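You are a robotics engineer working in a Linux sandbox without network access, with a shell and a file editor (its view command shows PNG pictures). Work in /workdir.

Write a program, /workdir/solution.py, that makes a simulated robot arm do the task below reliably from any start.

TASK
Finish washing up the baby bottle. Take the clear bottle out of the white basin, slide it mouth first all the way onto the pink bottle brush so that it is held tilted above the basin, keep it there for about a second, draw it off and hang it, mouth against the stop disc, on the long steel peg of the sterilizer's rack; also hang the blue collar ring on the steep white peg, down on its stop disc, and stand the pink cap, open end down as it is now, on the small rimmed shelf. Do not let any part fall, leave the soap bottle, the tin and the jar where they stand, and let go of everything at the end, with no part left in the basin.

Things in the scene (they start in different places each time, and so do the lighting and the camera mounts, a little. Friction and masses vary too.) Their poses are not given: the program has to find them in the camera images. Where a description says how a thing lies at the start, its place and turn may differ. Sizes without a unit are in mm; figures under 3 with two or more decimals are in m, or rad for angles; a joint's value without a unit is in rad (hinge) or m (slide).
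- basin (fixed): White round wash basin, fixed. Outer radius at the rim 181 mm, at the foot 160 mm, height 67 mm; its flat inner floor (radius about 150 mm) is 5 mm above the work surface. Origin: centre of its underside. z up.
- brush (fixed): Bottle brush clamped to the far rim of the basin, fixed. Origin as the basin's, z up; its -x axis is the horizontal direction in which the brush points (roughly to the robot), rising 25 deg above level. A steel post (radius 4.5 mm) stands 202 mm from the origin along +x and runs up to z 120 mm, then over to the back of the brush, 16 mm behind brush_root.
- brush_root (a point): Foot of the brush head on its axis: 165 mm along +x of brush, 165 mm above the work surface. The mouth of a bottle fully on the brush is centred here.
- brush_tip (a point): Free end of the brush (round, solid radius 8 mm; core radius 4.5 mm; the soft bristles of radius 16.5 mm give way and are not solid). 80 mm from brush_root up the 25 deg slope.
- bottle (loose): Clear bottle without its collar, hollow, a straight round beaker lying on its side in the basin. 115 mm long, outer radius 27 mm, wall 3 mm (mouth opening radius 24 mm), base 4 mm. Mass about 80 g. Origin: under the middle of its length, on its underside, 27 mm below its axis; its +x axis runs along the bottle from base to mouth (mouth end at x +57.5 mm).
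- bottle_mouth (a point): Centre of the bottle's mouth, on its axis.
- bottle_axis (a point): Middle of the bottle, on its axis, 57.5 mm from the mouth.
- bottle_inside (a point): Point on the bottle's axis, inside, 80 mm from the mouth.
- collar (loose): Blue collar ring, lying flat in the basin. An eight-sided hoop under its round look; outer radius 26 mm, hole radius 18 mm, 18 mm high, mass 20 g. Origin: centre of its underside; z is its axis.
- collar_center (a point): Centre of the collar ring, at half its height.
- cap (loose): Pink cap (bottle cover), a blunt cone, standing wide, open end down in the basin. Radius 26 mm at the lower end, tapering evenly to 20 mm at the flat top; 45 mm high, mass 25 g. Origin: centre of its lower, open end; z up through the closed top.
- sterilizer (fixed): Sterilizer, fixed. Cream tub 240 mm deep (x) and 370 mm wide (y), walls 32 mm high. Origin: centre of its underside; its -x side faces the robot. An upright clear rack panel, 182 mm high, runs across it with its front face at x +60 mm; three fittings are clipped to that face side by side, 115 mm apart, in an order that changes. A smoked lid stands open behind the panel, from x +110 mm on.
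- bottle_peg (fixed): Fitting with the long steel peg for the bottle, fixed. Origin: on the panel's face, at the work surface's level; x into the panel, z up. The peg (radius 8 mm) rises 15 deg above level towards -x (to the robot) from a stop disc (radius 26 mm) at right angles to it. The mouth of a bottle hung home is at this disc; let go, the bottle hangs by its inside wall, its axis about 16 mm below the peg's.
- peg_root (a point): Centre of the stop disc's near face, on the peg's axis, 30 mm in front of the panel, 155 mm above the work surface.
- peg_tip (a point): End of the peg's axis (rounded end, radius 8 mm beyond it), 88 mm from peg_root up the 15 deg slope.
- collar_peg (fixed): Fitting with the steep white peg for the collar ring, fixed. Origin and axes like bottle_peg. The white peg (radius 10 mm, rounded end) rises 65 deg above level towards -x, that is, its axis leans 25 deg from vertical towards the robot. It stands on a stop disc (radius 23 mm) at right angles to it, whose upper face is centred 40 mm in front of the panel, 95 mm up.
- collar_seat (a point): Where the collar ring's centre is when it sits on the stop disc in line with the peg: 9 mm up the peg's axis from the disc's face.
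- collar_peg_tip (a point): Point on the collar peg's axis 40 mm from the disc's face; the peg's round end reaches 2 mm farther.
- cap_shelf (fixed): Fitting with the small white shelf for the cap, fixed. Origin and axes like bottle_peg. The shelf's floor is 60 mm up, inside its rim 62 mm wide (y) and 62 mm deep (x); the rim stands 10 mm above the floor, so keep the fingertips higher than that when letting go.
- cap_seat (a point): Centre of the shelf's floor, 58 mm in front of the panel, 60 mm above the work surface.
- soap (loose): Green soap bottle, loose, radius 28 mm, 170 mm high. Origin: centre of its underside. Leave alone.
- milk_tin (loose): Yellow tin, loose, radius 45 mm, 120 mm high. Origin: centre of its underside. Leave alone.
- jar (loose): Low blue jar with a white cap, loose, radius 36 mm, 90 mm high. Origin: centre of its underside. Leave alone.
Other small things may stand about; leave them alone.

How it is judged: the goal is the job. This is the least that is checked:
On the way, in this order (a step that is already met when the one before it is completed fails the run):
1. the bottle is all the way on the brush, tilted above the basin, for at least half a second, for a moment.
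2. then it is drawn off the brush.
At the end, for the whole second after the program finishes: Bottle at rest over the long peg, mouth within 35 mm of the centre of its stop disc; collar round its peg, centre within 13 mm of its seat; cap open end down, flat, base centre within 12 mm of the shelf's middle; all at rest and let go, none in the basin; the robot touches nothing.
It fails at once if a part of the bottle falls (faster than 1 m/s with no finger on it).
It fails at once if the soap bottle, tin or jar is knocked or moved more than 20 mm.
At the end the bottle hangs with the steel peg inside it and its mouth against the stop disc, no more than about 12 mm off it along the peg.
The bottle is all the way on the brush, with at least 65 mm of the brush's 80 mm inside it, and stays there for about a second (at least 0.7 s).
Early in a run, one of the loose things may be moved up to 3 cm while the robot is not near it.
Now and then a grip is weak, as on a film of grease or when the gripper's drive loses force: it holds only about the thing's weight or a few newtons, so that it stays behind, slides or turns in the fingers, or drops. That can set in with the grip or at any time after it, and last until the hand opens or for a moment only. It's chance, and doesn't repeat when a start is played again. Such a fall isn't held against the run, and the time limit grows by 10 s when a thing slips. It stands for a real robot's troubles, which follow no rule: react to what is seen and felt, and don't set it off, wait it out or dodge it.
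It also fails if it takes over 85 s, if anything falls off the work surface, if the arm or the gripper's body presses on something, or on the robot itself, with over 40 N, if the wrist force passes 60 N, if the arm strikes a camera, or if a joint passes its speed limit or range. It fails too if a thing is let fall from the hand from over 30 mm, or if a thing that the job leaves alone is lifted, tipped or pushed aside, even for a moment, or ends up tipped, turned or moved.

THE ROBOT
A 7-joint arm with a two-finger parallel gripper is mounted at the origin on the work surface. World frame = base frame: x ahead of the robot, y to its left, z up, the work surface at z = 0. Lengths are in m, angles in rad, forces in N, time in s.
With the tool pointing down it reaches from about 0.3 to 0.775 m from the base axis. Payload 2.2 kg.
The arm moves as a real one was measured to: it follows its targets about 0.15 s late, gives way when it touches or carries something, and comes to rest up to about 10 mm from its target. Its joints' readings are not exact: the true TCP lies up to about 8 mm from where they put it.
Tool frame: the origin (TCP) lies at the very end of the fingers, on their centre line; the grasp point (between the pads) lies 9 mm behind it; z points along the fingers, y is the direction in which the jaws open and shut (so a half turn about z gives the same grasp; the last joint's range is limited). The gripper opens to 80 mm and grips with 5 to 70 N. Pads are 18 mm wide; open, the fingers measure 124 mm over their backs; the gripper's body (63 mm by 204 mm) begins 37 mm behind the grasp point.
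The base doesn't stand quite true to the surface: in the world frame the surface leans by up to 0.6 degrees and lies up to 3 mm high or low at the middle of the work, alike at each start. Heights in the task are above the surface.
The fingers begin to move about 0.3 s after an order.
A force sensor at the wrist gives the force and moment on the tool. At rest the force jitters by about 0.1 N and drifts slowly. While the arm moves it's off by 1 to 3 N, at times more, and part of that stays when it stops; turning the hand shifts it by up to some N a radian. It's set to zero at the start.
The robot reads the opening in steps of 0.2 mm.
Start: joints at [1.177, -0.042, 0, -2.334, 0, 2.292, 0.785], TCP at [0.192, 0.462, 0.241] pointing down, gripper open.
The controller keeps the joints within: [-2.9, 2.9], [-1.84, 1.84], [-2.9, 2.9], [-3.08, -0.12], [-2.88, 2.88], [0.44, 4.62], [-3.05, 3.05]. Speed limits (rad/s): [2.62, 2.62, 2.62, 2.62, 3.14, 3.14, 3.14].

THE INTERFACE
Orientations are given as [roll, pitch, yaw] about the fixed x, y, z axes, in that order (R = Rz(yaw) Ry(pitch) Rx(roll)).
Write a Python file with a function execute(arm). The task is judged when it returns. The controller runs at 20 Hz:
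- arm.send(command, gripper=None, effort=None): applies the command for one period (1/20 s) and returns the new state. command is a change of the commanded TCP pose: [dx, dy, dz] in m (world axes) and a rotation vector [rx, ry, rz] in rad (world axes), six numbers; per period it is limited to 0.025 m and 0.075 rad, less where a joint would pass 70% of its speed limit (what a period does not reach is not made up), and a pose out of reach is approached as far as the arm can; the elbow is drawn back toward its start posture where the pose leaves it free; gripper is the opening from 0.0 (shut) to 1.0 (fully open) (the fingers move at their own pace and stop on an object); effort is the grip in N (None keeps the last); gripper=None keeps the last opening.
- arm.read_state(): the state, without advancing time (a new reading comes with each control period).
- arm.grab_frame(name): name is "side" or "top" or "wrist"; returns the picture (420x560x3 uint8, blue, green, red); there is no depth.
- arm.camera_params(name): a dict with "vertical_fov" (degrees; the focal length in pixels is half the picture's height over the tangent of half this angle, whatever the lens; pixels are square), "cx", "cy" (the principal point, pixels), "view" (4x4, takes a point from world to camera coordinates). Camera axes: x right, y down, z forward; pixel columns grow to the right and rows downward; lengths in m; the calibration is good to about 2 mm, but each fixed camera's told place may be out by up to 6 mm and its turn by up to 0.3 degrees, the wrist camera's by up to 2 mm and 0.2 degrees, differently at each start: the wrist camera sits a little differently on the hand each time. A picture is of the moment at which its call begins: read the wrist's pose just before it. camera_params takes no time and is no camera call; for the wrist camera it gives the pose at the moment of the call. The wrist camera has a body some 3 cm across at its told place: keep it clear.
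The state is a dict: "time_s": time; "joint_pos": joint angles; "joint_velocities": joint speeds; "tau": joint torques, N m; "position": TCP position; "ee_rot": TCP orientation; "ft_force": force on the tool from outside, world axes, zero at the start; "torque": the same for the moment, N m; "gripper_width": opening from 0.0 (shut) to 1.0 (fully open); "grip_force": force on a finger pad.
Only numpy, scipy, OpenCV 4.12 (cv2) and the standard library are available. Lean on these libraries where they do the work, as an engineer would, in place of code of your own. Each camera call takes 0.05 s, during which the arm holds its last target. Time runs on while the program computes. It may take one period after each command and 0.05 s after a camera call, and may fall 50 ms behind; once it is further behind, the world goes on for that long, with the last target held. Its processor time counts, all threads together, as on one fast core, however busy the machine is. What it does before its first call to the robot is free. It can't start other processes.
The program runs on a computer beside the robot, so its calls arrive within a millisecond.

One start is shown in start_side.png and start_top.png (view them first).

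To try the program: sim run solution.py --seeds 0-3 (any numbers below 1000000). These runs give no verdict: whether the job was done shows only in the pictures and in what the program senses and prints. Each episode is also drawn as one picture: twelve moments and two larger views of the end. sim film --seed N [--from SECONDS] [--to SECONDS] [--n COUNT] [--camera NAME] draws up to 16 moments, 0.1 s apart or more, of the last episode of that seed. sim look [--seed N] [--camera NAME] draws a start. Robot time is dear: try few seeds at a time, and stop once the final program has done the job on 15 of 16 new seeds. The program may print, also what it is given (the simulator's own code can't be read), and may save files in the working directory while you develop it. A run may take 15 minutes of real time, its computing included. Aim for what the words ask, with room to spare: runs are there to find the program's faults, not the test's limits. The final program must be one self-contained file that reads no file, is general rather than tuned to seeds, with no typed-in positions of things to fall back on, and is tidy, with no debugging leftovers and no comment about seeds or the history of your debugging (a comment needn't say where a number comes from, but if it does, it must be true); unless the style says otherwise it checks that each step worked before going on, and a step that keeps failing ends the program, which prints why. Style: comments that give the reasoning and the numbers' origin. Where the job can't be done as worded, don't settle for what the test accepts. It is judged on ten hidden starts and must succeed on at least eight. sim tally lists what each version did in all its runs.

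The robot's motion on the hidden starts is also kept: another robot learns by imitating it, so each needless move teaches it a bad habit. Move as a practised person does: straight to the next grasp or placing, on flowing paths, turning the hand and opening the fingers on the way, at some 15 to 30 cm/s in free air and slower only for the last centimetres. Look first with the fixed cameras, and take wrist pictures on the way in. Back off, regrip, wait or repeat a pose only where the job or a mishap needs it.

View /workdir/start_side.png

View /workdir/start_top.png

```bash
cd /workdir; ls -la; sim --help; sim run --help; sim look --help; sim film --help; nproc; python3 -c "import numpy, scipy, cv2; print(numpy.__version__, scipy.__version__, cv2.__version__)"
```

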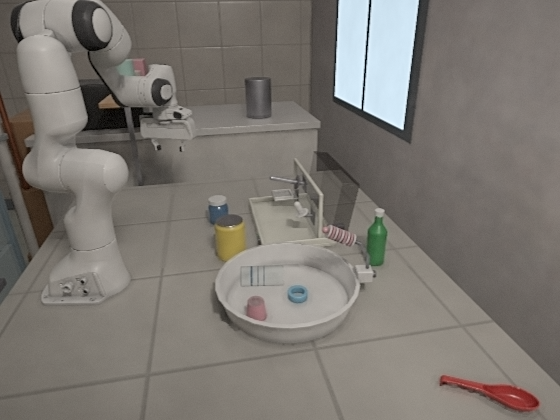

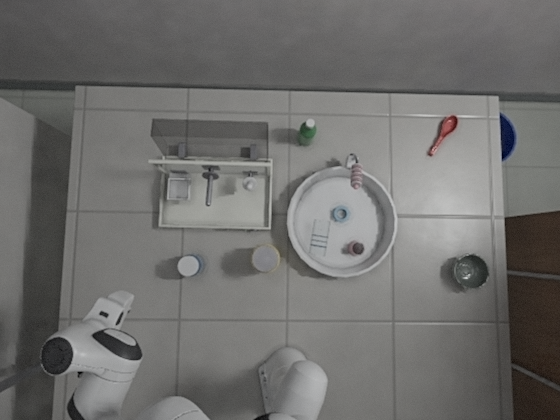

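```text
total 572
drwxr-xr-x  3 agent agent   4096 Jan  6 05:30 .
drwxr-xr-x 23 root  root    4096 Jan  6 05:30 ..
drwxr-xr-x  2 agent agent   4096 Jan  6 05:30 pics
-rw-r--r--  1 agent agent 284392 Jan  1  1970 start_side.png
-rw-r--r--  1 agent agent 284905 Jan  1  1970 start_top.png
usage: sim [-h] {run,look,film,tally} ...

positional arguments:
  {run,look,film,tally}

options:
  -h, --help            show this help message and exit
usage: sim run [-h] [--seeds SEEDS] [--film] program

positional arguments:
  program

options:
  -h, --help     show this help message and exit
  --seeds SEEDS
  --film
usage: sim look [-h] [--seed SEED] [--camera CAMERA]

options:
  -h, --help       show this help message and exit
  --seed SEED
  --camera CAMERA
usage: sim film [-h] [--seed SEED] [--from START] [--to STOP] [--n N]
                [--camera CAMERA]

options:
  -h, --help       show this help message and exit
  --seed SEED
  --from START
  --to STOP
  --n N
  --camera CAMERA
4
2.3.5 1.16.1 4.12.0
```

```bash
cd /workdir; ls pics; sim look --seed 1 --camera top; sim look --seed 1 --camera wrist; sim look --seed 2;  sim tally; ls -la pics; which gcc; python3 -c "import matplotlib"; pip list 2>/dev/null
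```

```text
picture: /workdir/pics/look_1.png
picture: /workdir/pics/look_2.png
picture: /workdir/pics/look_3.png
no runs yet
total 872
drwxr-xr-x 2 agent agent   4096 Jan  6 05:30 .
drwxr-xr-x 3 agent agent   4096 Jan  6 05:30 ..
-rw-r--r-- 1 agent agent 282690 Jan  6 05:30 look_1.png
-rw-r--r-- 1 agent agent 297387 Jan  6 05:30 look_2.png
-rw-r--r-- 1 agent agent 298130 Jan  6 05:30 look_3.png
which: no gcc in (/usr/local/sbin:/usr/local/bin:/usr/sbin:/usr/bin:/sbin:/bin)
Traceback (most recent call last):
  File "<string>", line 1, in <module>
    import matplotlib
ModuleNotFoundError: No module named 'matplotlib'
```

View /workdir/pics/look_1.png

View /workdir/pics/look_2.png

View /workdir/pics/look_3.png

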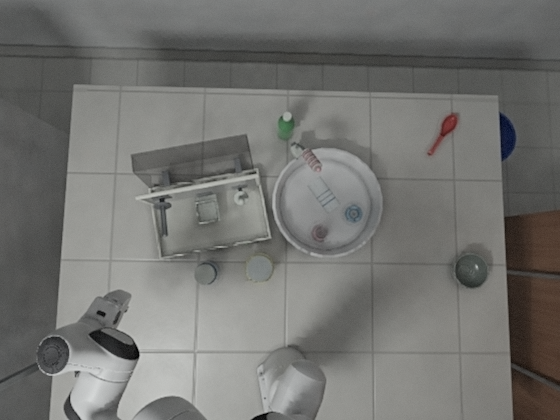

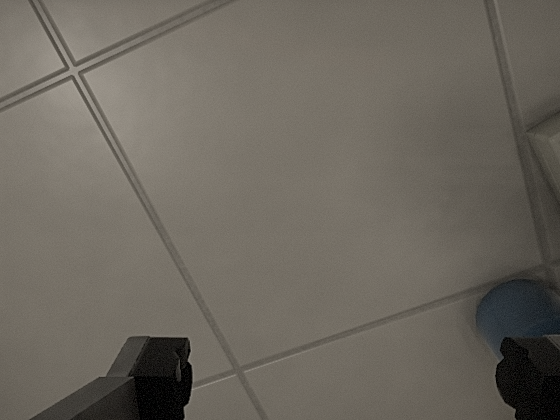

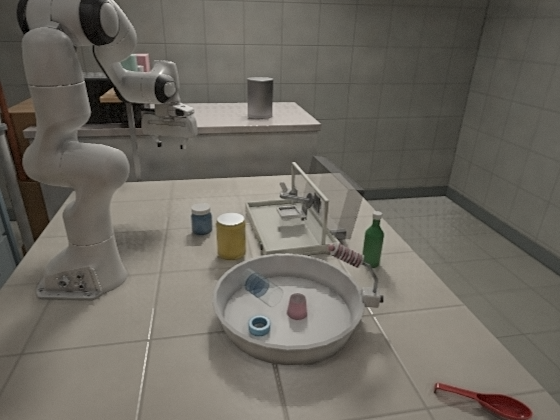

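```bash
cd /workdir; cat > dev/a.py <<'E'
import pickle,glob,numpy as np,cv2
from scipy.spatial.transform import Rotation as R
np.set_printoptions(precision=4,suppress=True)
d=pickle.load(open(glob.glob('data/g0*')[0],'rb'))
s=d['state'];T=np.eye(4);T[:3,:3]=R.from_euler('xyz',s['ee_rot']).as_matrix();T[:3,3]=s['position']
for n in ['side','top']: print(np.linalg.inv(d[n][0]['view']))
print(np.linalg.inv(T)@np.linalg.inv(d['wrist'][0]['view']))
f=d['top'][1]; print(np.std(f[0].astype(float)-f[1])/1.414)
a=np.mean(f,0).astype(np.uint8)[100:300,130:410]
b=np.mean(d['side'][1],0).astype(np.uint8)[145:345,160:440]
cv2.imwrite('pics/t.png',np.vstack([cv2.resize(x,None,fx=4,fy=4,interpolation=cv2.INTER_CUBIC) for x in(a,b)]))
E
python3 dev/a.py
```

View /workdir/pics/t.png

```text
[[ 0.9792 -0.101   0.1758  0.308 ]
 [-0.2022 -0.4272  0.8812 -0.98  ]
 [-0.014  -0.8985 -0.4388  0.6425]
 [ 0.      0.      0.      1.    ]]
[[ 0.0111 -0.9952  0.0972  0.397 ]
 [-0.9999 -0.0106  0.0056  0.0334]
 [-0.0046 -0.0972 -0.9953  1.287 ]
 [ 0.      0.      0.      1.    ]]
[[-0.0002 -0.9462 -0.3236  0.0695]
 [ 1.     -0.     -0.0005 -0.019 ]
 [ 0.0004 -0.3236  0.9462 -0.0926]
 [ 0.      0.      0.      1.    ]]
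1.9802947545882432
```

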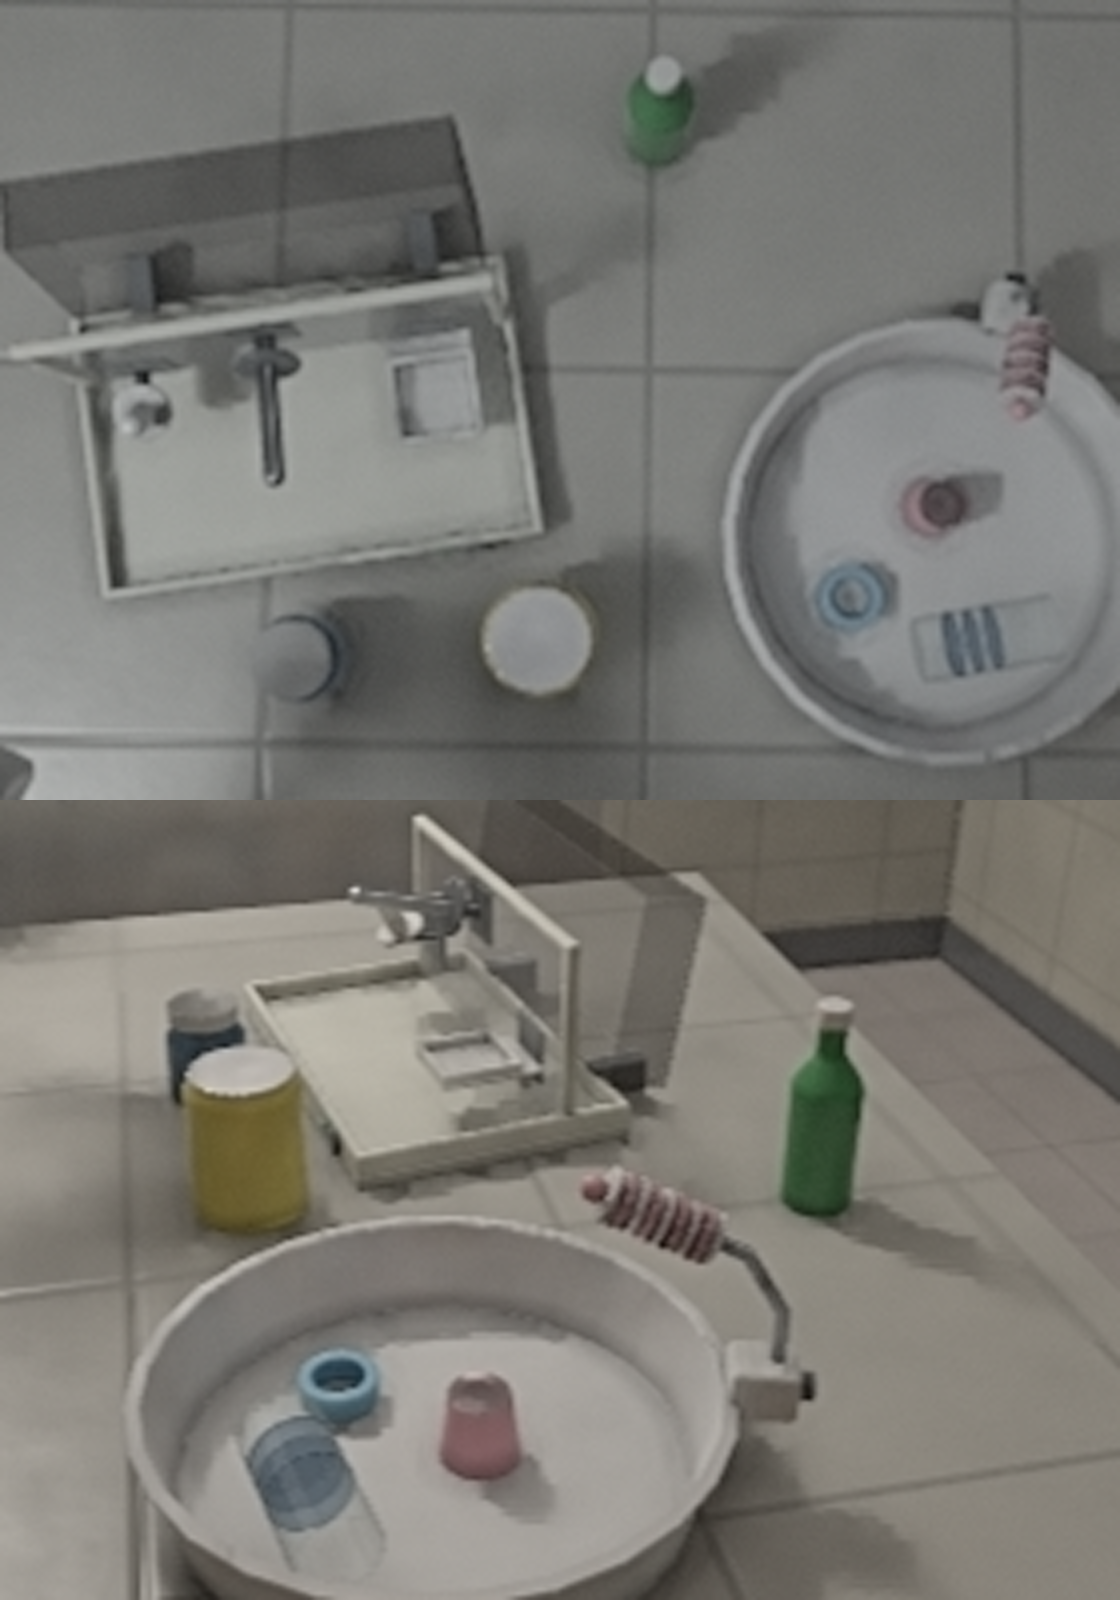

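```bash
cd /workdir; cat > dev/survey.py <<'E'
import numpy as np, pickle, os, time
from scipy.spatial.transform import Rotation as R
def execute(arm):
    s=arm.read_state()
    d={'state':s,'log':[],'shots':[]}
    for n in ['side','top']:
        d[n]=(arm.camera_params(n),[arm.grab_frame(n) for _ in range(2)])
    p=s['position'].copy(); r=R.from_euler('xyz',s['ee_rot'])
    def shot():
        st=arm.read_state(); c=arm.camera_params('wrist'); d['shots'].append((st,c,arm.grab_frame('wrist')))
    def go(p1,yaw,tilt,T,hold=8):
        nonlocal p,r
        r1=R.from_euler('z',yaw)*R.from_euler('y',-tilt)*R.from_euler('x',np.pi)
        n=int(T*20); p0=p.copy(); r0=r; rv=(r1*r0.inv()).as_rotvec()
        for i in range(1,n+1+hold):
            u=min(i/n,1); u=u*u*(3-2*u)
            pn=p0+(np.array(p1)-p0)*u; rn=R.from_rotvec(rv*u)*r0
            st=arm.send(np.r_[pn-p,(rn*r.inv()).as_rotvec()]); p=pn;r=rn
            d['log'].append((p,r.as_quat(),st))
        shot()
    go([0.42,0.26,0.30],0.2,0.6,1.8)
    go([0.54,0.2,0.27],0.,0.45,1.)
    go([0.48,-0.15,0.30],0.,0.3,1.8)
    go([0.50,-0.17,0.25],-0.0,0.1,0.8)
    k=len(os.listdir('/workdir/data'))
    pickle.dump(d,open('/workdir/data/s%d_%d.pkl'%(k,os.getpid()),'wb'))
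E
for s in 0 1 2 3; do sim run dev/survey.py --seeds $s; mv data/s[0-9]*_*.pkl data/v$s.pkl; done; ls data pics
cat > dev/a.py <<'E'
import pickle,glob,numpy as np,cv2
from scipy.spatial.transform import Rotation as R
np.set_printoptions(precision=4,suppress=True,linewidth=200)
rows=[]
for k in range(4):
    d=pickle.load(open(f'data/v{k}.pkl','rb'))
    for s,c,im in d['shots']:
        T=np.eye(4);T[:3,:3]=R.from_euler('xyz',s['ee_rot']).as_matrix();T[:3,3]=s['position']
        M=np.linalg.inv(T)@np.linalg.inv(c['view']);print(M[:3,3],R.from_matrix(M[:3,:3]).as_rotvec(),c['vertical_fov'],c['cx'],c['cy'])
    rows.append(np.hstack([x[2] for x in d['shots']]))
cv2.imwrite('pics/t.png',np.vstack(rows))
for p,q,s in d['log'][::2]:
    print('%.2f'%s['time_s'],p,(s['position']-p)*1000,(R.from_euler('xyz',s['ee_rot'])*R.from_quat(q).inv()).as_rotvec(),s['ft_force'])
E
python3 dev/a.py
```

View /workdir/pics/t.png

```text
seed 0: ran (8.7 s)
  peaks (forces smoothed over 0.04 s; joint_speed as a share of its limit): {'wrist_N': 1.1, 'joint_speed': 0.27}
seed 0 drawn, picture: /workdir/pics/film_2_0.png
1 run
seed 1: ran (8.7 s)
  peaks (forces smoothed over 0.04 s; joint_speed as a share of its limit): {'wrist_N': 1.11, 'joint_speed': 0.27}
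seed 1 drawn, picture: /workdir/pics/film_3_1.png
1 run
seed 2: ran (8.7 s)
  peaks (forces smoothed over 0.04 s; joint_speed as a share of its limit): {'wrist_N': 1.11, 'joint_speed': 0.27}
seed 2 drawn, picture: /workdir/pics/film_4_2.png
1 run
seed 3: ran (8.7 s)
  peaks (forces smoothed over 0.04 s; joint_speed as a share of its limit): {'wrist_N': 1.1, 'joint_speed': 0.27}
seed 3 drawn, picture: /workdir/pics/film_5_3.png
1 run
data:
g0_1045.pkl
v0.pkl
v1.pkl
v2.pkl
v3.pkl

pics:
film_2_0.png
film_3_1.png
film_4_2.png
film_5_3.png
look_1.png
look_2.png
look_3.png
t.png
[ 0.0695 -0.019  -0.0926] [-0.2583 -0.259   1.5554] 53.134244923897754 281.25840235425386 216.18253177384827
[ 0.0695 -0.019  -0.0926] [-0.2583 -0.259   1.5554] 53.134244923897754 281.25840235425386 216.18253177384827
[ 0.0695 -0.019  -0.0926] [-0.2583 -0.259   1.5554] 53.134244923897754 281.25840235425386 216.18253177384827
[ 0.0695 -0.019  -0.0926] [-0.2583 -0.259   1.5554] 53.134244923897754 281.25840235425386 216.18253177384827
[ 0.0695 -0.019  -0.0926] [-0.2583 -0.259   1.5554] 53.134244923897754 281.25840235425386 216.18253177384827
[ 0.0695 -0.019  -0.0926] [-0.2583 -0.259   1.5554] 53.134244923897754 281.25840235425386 216.18253177384827
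[ 0.0695 -0.019  -0.0926] [-0.2583 -0.259   1.5554] 53.134244923897754 281.25840235425386 216.18253177384827
[ 0.0695 -0.019  -0.0926] [-0.2583 -0.259   1.5554] 53.134244923897754 281.25840235425386 216.18253177384827
[ 0.0695 -0.019  -0.0926] [-0.2583 -0.259   1.5554] 53.134244923897754 281.25840235425386 216.18253177384827
[ 0.0695 -0.019  -0.0926] [-0.2583 -0.259   1.5554] 53.134244923897754 281.25840235425386 216.18253177384827
[ 0.0695 -0.019  -0.0926] [-0.2583 -0.259   1.5554] 53.134244923897754 281.25840235425386 216.18253177384827
[ 0.0695 -0.019  -0.0926] [-0.2583 -0.259   1.5554] 53.134244923897754 281.25840235425386 216.18253177384827
[ 0.0695 -0.019  -0.0926] [-0.2583 -0.259   1.5554] 53.134244923897754 281.25840235425386 216.18253177384827
[ 0.0695 -0.019  -0.0926] [-0.2583 -0.259   1.5554] 53.134244923897754 281.25840235425386 216.18253177384827
[ 0.0695 -0.019  -0.0926] [-0.2583 -0.259   1.5554] 53.134244923897754 281.25840235425386 216.18253177384827
[ 0.0695 -0.019  -0.0926] [-0.2583 -0.259   1.5554] 53.134244923897754 281.25840235425386 216.18253177384827
0.25 [0.1921 0.4605 0.2409] [-0.5179  0.4551 -0.1322] [-0.0009  0.0011  0.0022] [-0.0418 -0.0005 -0.0738]
0.35 [0.196  0.457  0.2419] [-4.4917  3.9553 -1.1606] [-0.0078  0.0095  0.0186] [-0.0833  0.0367  0.0389]
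0.45 [0.2035 0.4504 0.2439] [-10.9506   9.9003  -3.3188] [-0.0212  0.0257  0.047 ] [-0.9967  0.2699 -0.2055]
0.55 [0.2141 0.4411 0.2466] [-16.3176  15.6483  -6.6703] [-0.0407  0.0484  0.0725] [-0.5954  0.7491  0.0373]
0.65 [0.2272 0.4296 0.25  ] [-18.5687  20.26    -9.3068] [-0.0574  0.0659  0.0933] [-0.1335  0.7027 -0.308 ]
0.75 [0.2425 0.4162 0.254 ] [-19.5799  23.5397 -10.6292] [-0.069   0.0772  0.1102] [-0.1791  0.5211 -0.1613]
0.85 [0.2594 0.4013 0.2584] [-20.83    25.5557 -11.008 ] [-0.0772  0.0849  0.1239] [-0.0397  2.1371 -0.9596]
0.95 [0.2775 0.3854 0.2631] [-22.1989  26.5991 -11.0074] [-0.0829  0.0901  0.1343] [ 0.0326  0.3126 -0.5063]
1.05 [0.2963 0.3689 0.2679] [-23.1952  26.8264 -11.009 ] [-0.0866  0.0932  0.141 ] [-0.2546  0.6077 -1.5535]
1.15 [0.3153 0.3521 0.2729] [-23.6299  26.4059 -11.0533] [-0.0884  0.0946  0.1441] [-0.4236  0.1355 -0.4794]
1.25 [0.3341 0.3356 0.2777] [-23.5507  25.4792 -11.0237] [-0.0885  0.0943  0.1437] [-0.3625 -0.5941  0.2686]
1.35 [0.3521 0.3197 0.2824] [-22.8599  23.9921 -10.8088] [-0.0867  0.0923  0.1398] [-0.3095 -0.8063  1.0178]
1.45 [0.369  0.3048 0.2868] [-21.2539  21.6882 -10.3937] [-0.0827  0.0889  0.1323] [ 1.2222 -0.7039  0.178 ]
1.55 [0.3843 0.2914 0.2907] [-19.0227  18.829   -9.7859] [-0.0768  0.0839  0.1216] [ 0.5424 -1.7113 -0.4198]
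1.65 [0.3974 0.2798 0.2942] [-16.6236  15.9864  -9.006 ] [-0.07    0.0767  0.1079] [-0.6009 -0.4773  0.2406]
1.75 [0.408  0.2706 0.2969] [-13.7386  12.998   -8.1336] [-0.0623  0.0678  0.0908] [ 0.6535 -1.1017  0.6467]
1.85 [0.4155 0.264  0.2988] [-10.1355   9.2818  -6.8991] [-0.0535  0.0569  0.07  ] [ 0.1521 -1.5155  0.0494]
1.95 [0.4195 0.2605 0.2999] [-5.7933  4.7579 -5.2087] [-0.0431  0.044   0.0455] [ 0.6811 -1.7934 -0.0446]
2.05 [0.42 0.26 0.3 ] [-1.2279  0.2348 -3.5573] [-0.0322  0.0308  0.0198] [-0.2307 -0.6551 -0.2245]
2.15 [0.42 0.26 0.3 ] [ 0.4556 -1.2944 -2.9684] [-0.0258  0.0246  0.0063] [-0.1323 -0.5982 -0.0887]
2.25 [0.42 0.26 0.3 ] [ 0.1409 -0.6281 -3.0015] [-0.0236  0.023   0.0024] [-0.2241  0.061  -0.2922]
2.35 [0.42 0.26 0.3 ] [-0.1863 -0.0182 -3.0253] [-0.0237  0.022   0.0015] [-0.1768 -0.0595 -0.2225]
2.50 [0.4209 0.2596 0.2998] [-0.7909  0.2324 -2.7489] [-0.0245  0.0192  0.0024] [-0.1253 -0.4936 -0.4272]
2.60 [0.4273 0.2564 0.2982] [-6.8736  2.9468 -1.1595] [-0.0242  0.0107  0.0121] [-0.2968  0.1488 -0.4776]
2.70 [0.4387 0.2506 0.2953] [-16.6505   5.9275   1.6935] [-0.0228 -0.0033  0.0249] [-0.3056  0.4573 -0.9594]
2.80 [0.4538 0.2431 0.2915] [-26.8946   7.1609   5.1918] [-0.0204 -0.0206  0.0336] [-0.9245 -0.4701 -0.4608]
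2.90 [0.471  0.2345 0.2872] [-33.9043   7.8159   8.6319] [-0.0133 -0.035   0.0359] [-1.5101  0.0523 -0.9162]
3.00 [0.489  0.2255 0.2828] [-36.4153   7.9793  10.8317] [-0.0056 -0.044   0.0388] [-1.0588 -0.3009 -0.4494]
3.10 [0.5062 0.2169 0.2785] [-35.1753   7.7216  11.0524] [ 0.0017 -0.0483  0.0404] [-1.7197 -0.5183 -0.2038]
3.20 [0.5212 0.2094 0.2747] [-31.3916   6.6217   9.3336] [ 0.0047 -0.0465  0.0376] [ 0.0099 -0.6535 -0.2896]
3.30 [0.5327 0.2036 0.2718] [-25.4738   5.0202   6.8411] [ 0.005  -0.0405  0.0306] [ 0.7602 -0.7687 -0.4498]
3.40 [0.5391 0.2004 0.2702] [-17.4296   2.7484   3.9947] [ 0.0042 -0.0313  0.0197] [ 0.1045 -0.923  -0.5303]
3.50 [0.54 0.2  0.27] [-8.0482  0.0539  0.9196] [ 0.003  -0.0201  0.0063] [ 0.5671 -1.0148 -0.4123]
3.60 [0.54 0.2  0.27] [-3.0783 -0.2428 -1.0323] [ 0.0024 -0.0137 -0.0002] [ 0.2246 -0.0722 -0.3657]
3.70 [0.54 0.2  0.27] [-1.9608 -0.1045 -1.4478] [ 0.0018 -0.012  -0.0019] [-0.3007 -0.1921 -0.5755]
3.80 [0.54 0.2  0.27] [-1.8745 -0.1436 -1.3301] [ 0.0016 -0.0119 -0.0021] [-0.1855 -0.3529 -0.326 ]
3.95 [0.5399 0.1992 0.2701] [-1.7575  0.6237 -1.42  ] [ 0.0015 -0.0121 -0.0022] [-0.166  -0.3132 -0.3759]
4.05 [0.5388 0.1931 0.2706] [-0.7531  6.6662 -1.9966] [ 0.0016 -0.0143 -0.0026] [-0.489  -0.1589 -0.1757]
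4.15 [0.5368 0.1816 0.2716] [ 1.3797 16.7537 -3.3166] [ 0.0013 -0.0161 -0.0036] [-0.2938  0.4977 -0.5261]
4.25 [0.5341 0.1654 0.273 ] [ 6.089  25.9383 -5.1964] [-0.0004 -0.0173 -0.006 ] [ 0.1018  0.689  -0.2134]
4.35 [0.5306 0.1453 0.2747] [11.5585 31.6679 -7.5583] [-0.0032 -0.018  -0.01  ] [ 0.2361 -0.0016 -0.8776]
4.45 [0.5266 0.1219 0.2767] [15.4765 34.9735 -9.0027] [-0.006  -0.0192 -0.0139] [-0.3605  0.3437  0.1418]
4.55 [0.5222 0.096  0.2789] [17.5299 37.3153 -9.0488] [-0.0079 -0.0216 -0.017 ] [ 0.2537  1.2498 -0.0705]
4.65 [0.5174 0.0683 0.2813] [18.0608 38.79   -8.456 ] [-0.0098 -0.0231 -0.0195] [0.2178 0.2723 0.0695]
4.75 [0.5125 0.0396 0.2838] [17.7551 39.3233 -7.8166] [-0.0115 -0.0239 -0.0216] [ 0.4277  0.1042 -0.3952]
4.85 [0.5075 0.0104 0.2862] [17.032  38.8992 -7.3797] [-0.0129 -0.0241 -0.0232] [-0.2984  0.8226 -1.9524]
4.95 [ 0.5026 -0.0183  0.2887] [16.0422 37.6717 -7.0723] [-0.0141 -0.0239 -0.0243] [-1.1984  0.1596 -0.6332]
5.05 [ 0.4978 -0.046   0.2911] [14.8234 35.7373 -6.7268] [-0.0151 -0.0233 -0.0248] [ 0.2205 -0.9428 -0.7429]
5.15 [ 0.4934 -0.0719  0.2933] [13.3903 33.0838 -6.2855] [-0.0159 -0.0224 -0.0248] [ 0.197  -0.5825  0.0228]
5.25 [ 0.4894 -0.0953  0.2953] [11.2833 29.8426 -6.2503] [-0.016  -0.0215 -0.0242] [ 0.4531 -2.0457  0.2002]
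5.35 [ 0.4859 -0.1154  0.297 ] [ 8.3807 26.0368 -6.6841] [-0.0157 -0.0207 -0.023 ] [ 0.5031 -0.561  -0.0009]
5.45 [ 0.4832 -0.1316  0.2984] [ 6.0765 21.3052 -6.3045] [-0.0156 -0.0196 -0.0216] [ 0.2372 -1.0095  0.2319]
5.55 [ 0.4812 -0.1431  0.2994] [ 4.396  15.5936 -5.3087] [-0.0156 -0.0174 -0.0198] [ 0.557  -1.1919 -0.8031]
5.65 [ 0.4801 -0.1492  0.2999] [ 2.5739  9.1191 -3.8792] [-0.0149 -0.0146 -0.0175] [ 0.2566 -0.7145  0.2755]
5.75 [ 0.48 -0.15  0.3 ] [ 0.7701  2.4688 -2.4984] [-0.0138 -0.0114 -0.0148] [ 0.1075 -0.7056  0.1973]
5.85 [ 0.48 -0.15  0.3 ] [-0.1059 -0.2265 -1.9807] [-0.0119 -0.0098 -0.0122] [-0.1724 -0.6901 -0.3505]
5.95 [ 0.48 -0.15  0.3 ] [-0.1817  0.3592 -1.93  ] [-0.0101 -0.0094 -0.0097] [ 0.0998 -0.3375 -0.4038]
6.05 [ 0.48 -0.15  0.3 ] [ 0.0453  1.6067 -1.5823] [-0.0092 -0.0095 -0.008 ] [-0.1484  0.0032 -0.1073]
6.20 [ 0.4802 -0.1502  0.2994] [-0.2977  2.1636 -0.4318] [-0.0089 -0.012  -0.0075] [ 0.0105 -0.1759 -0.059 ]
6.30 [ 0.4818 -0.1518  0.2954] [-2.2753  3.5107  3.7676] [-0.0088 -0.0274 -0.0074] [ 0.082  -0.3119  0.1643]
6.40 [ 0.4846 -0.1546  0.2884] [-6.0487  6.047   9.3871] [-0.0077 -0.049  -0.007 ] [-0.0408  0.3115 -0.256 ]
6.50 [ 0.4881 -0.1581  0.2797] [-10.0189   8.2116  13.9359] [-0.0068 -0.0672 -0.0068] [-0.7056  0.0387  0.3588]
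6.60 [ 0.4919 -0.1619  0.2703] [-12.3636   9.1438  16.3494] [-0.0074 -0.0779 -0.0072] [-0.3012 -0.088   1.1084]
6.70 [ 0.4954 -0.1654  0.2616] [-12.6337   8.9625  16.0914] [-0.0095 -0.0793 -0.0077] [-0.4142  0.5056 -0.2703]
6.80 [ 0.4982 -0.1682  0.2546] [-11.0999   7.8371  13.2216] [-0.0123 -0.0711 -0.008 ] [ 0.1069 -0.3357 -0.7672]
6.90 [ 0.4998 -0.1698  0.2506] [-8.203   5.8357  8.0675] [-0.0152 -0.0538 -0.0082] [ 0.2585 -0.2997 -0.9762]
7.00 [ 0.5  -0.17  0.25] [-4.475   3.1775  1.6016] [-0.0176 -0.0303 -0.0084] [ 0.6507 -0.4968 -0.588 ]
7.10 [ 0.5  -0.17  0.25] [-1.7078  1.5067 -1.9846] [-0.019  -0.0162 -0.0084] [ 0.5882 -0.3539 -0.8836]
7.20 [ 0.5  -0.17  0.25] [-0.7021  1.0229 -2.2627] [-0.0191 -0.0114 -0.0082] [ 0.2681 -0.2739 -0.5326]
7.30 [ 0.5  -0.17  0.25] [-0.5536  0.8048 -1.5391] [-0.0189 -0.0102 -0.0082] [ 0.0384 -0.3472 -0.4142]
```

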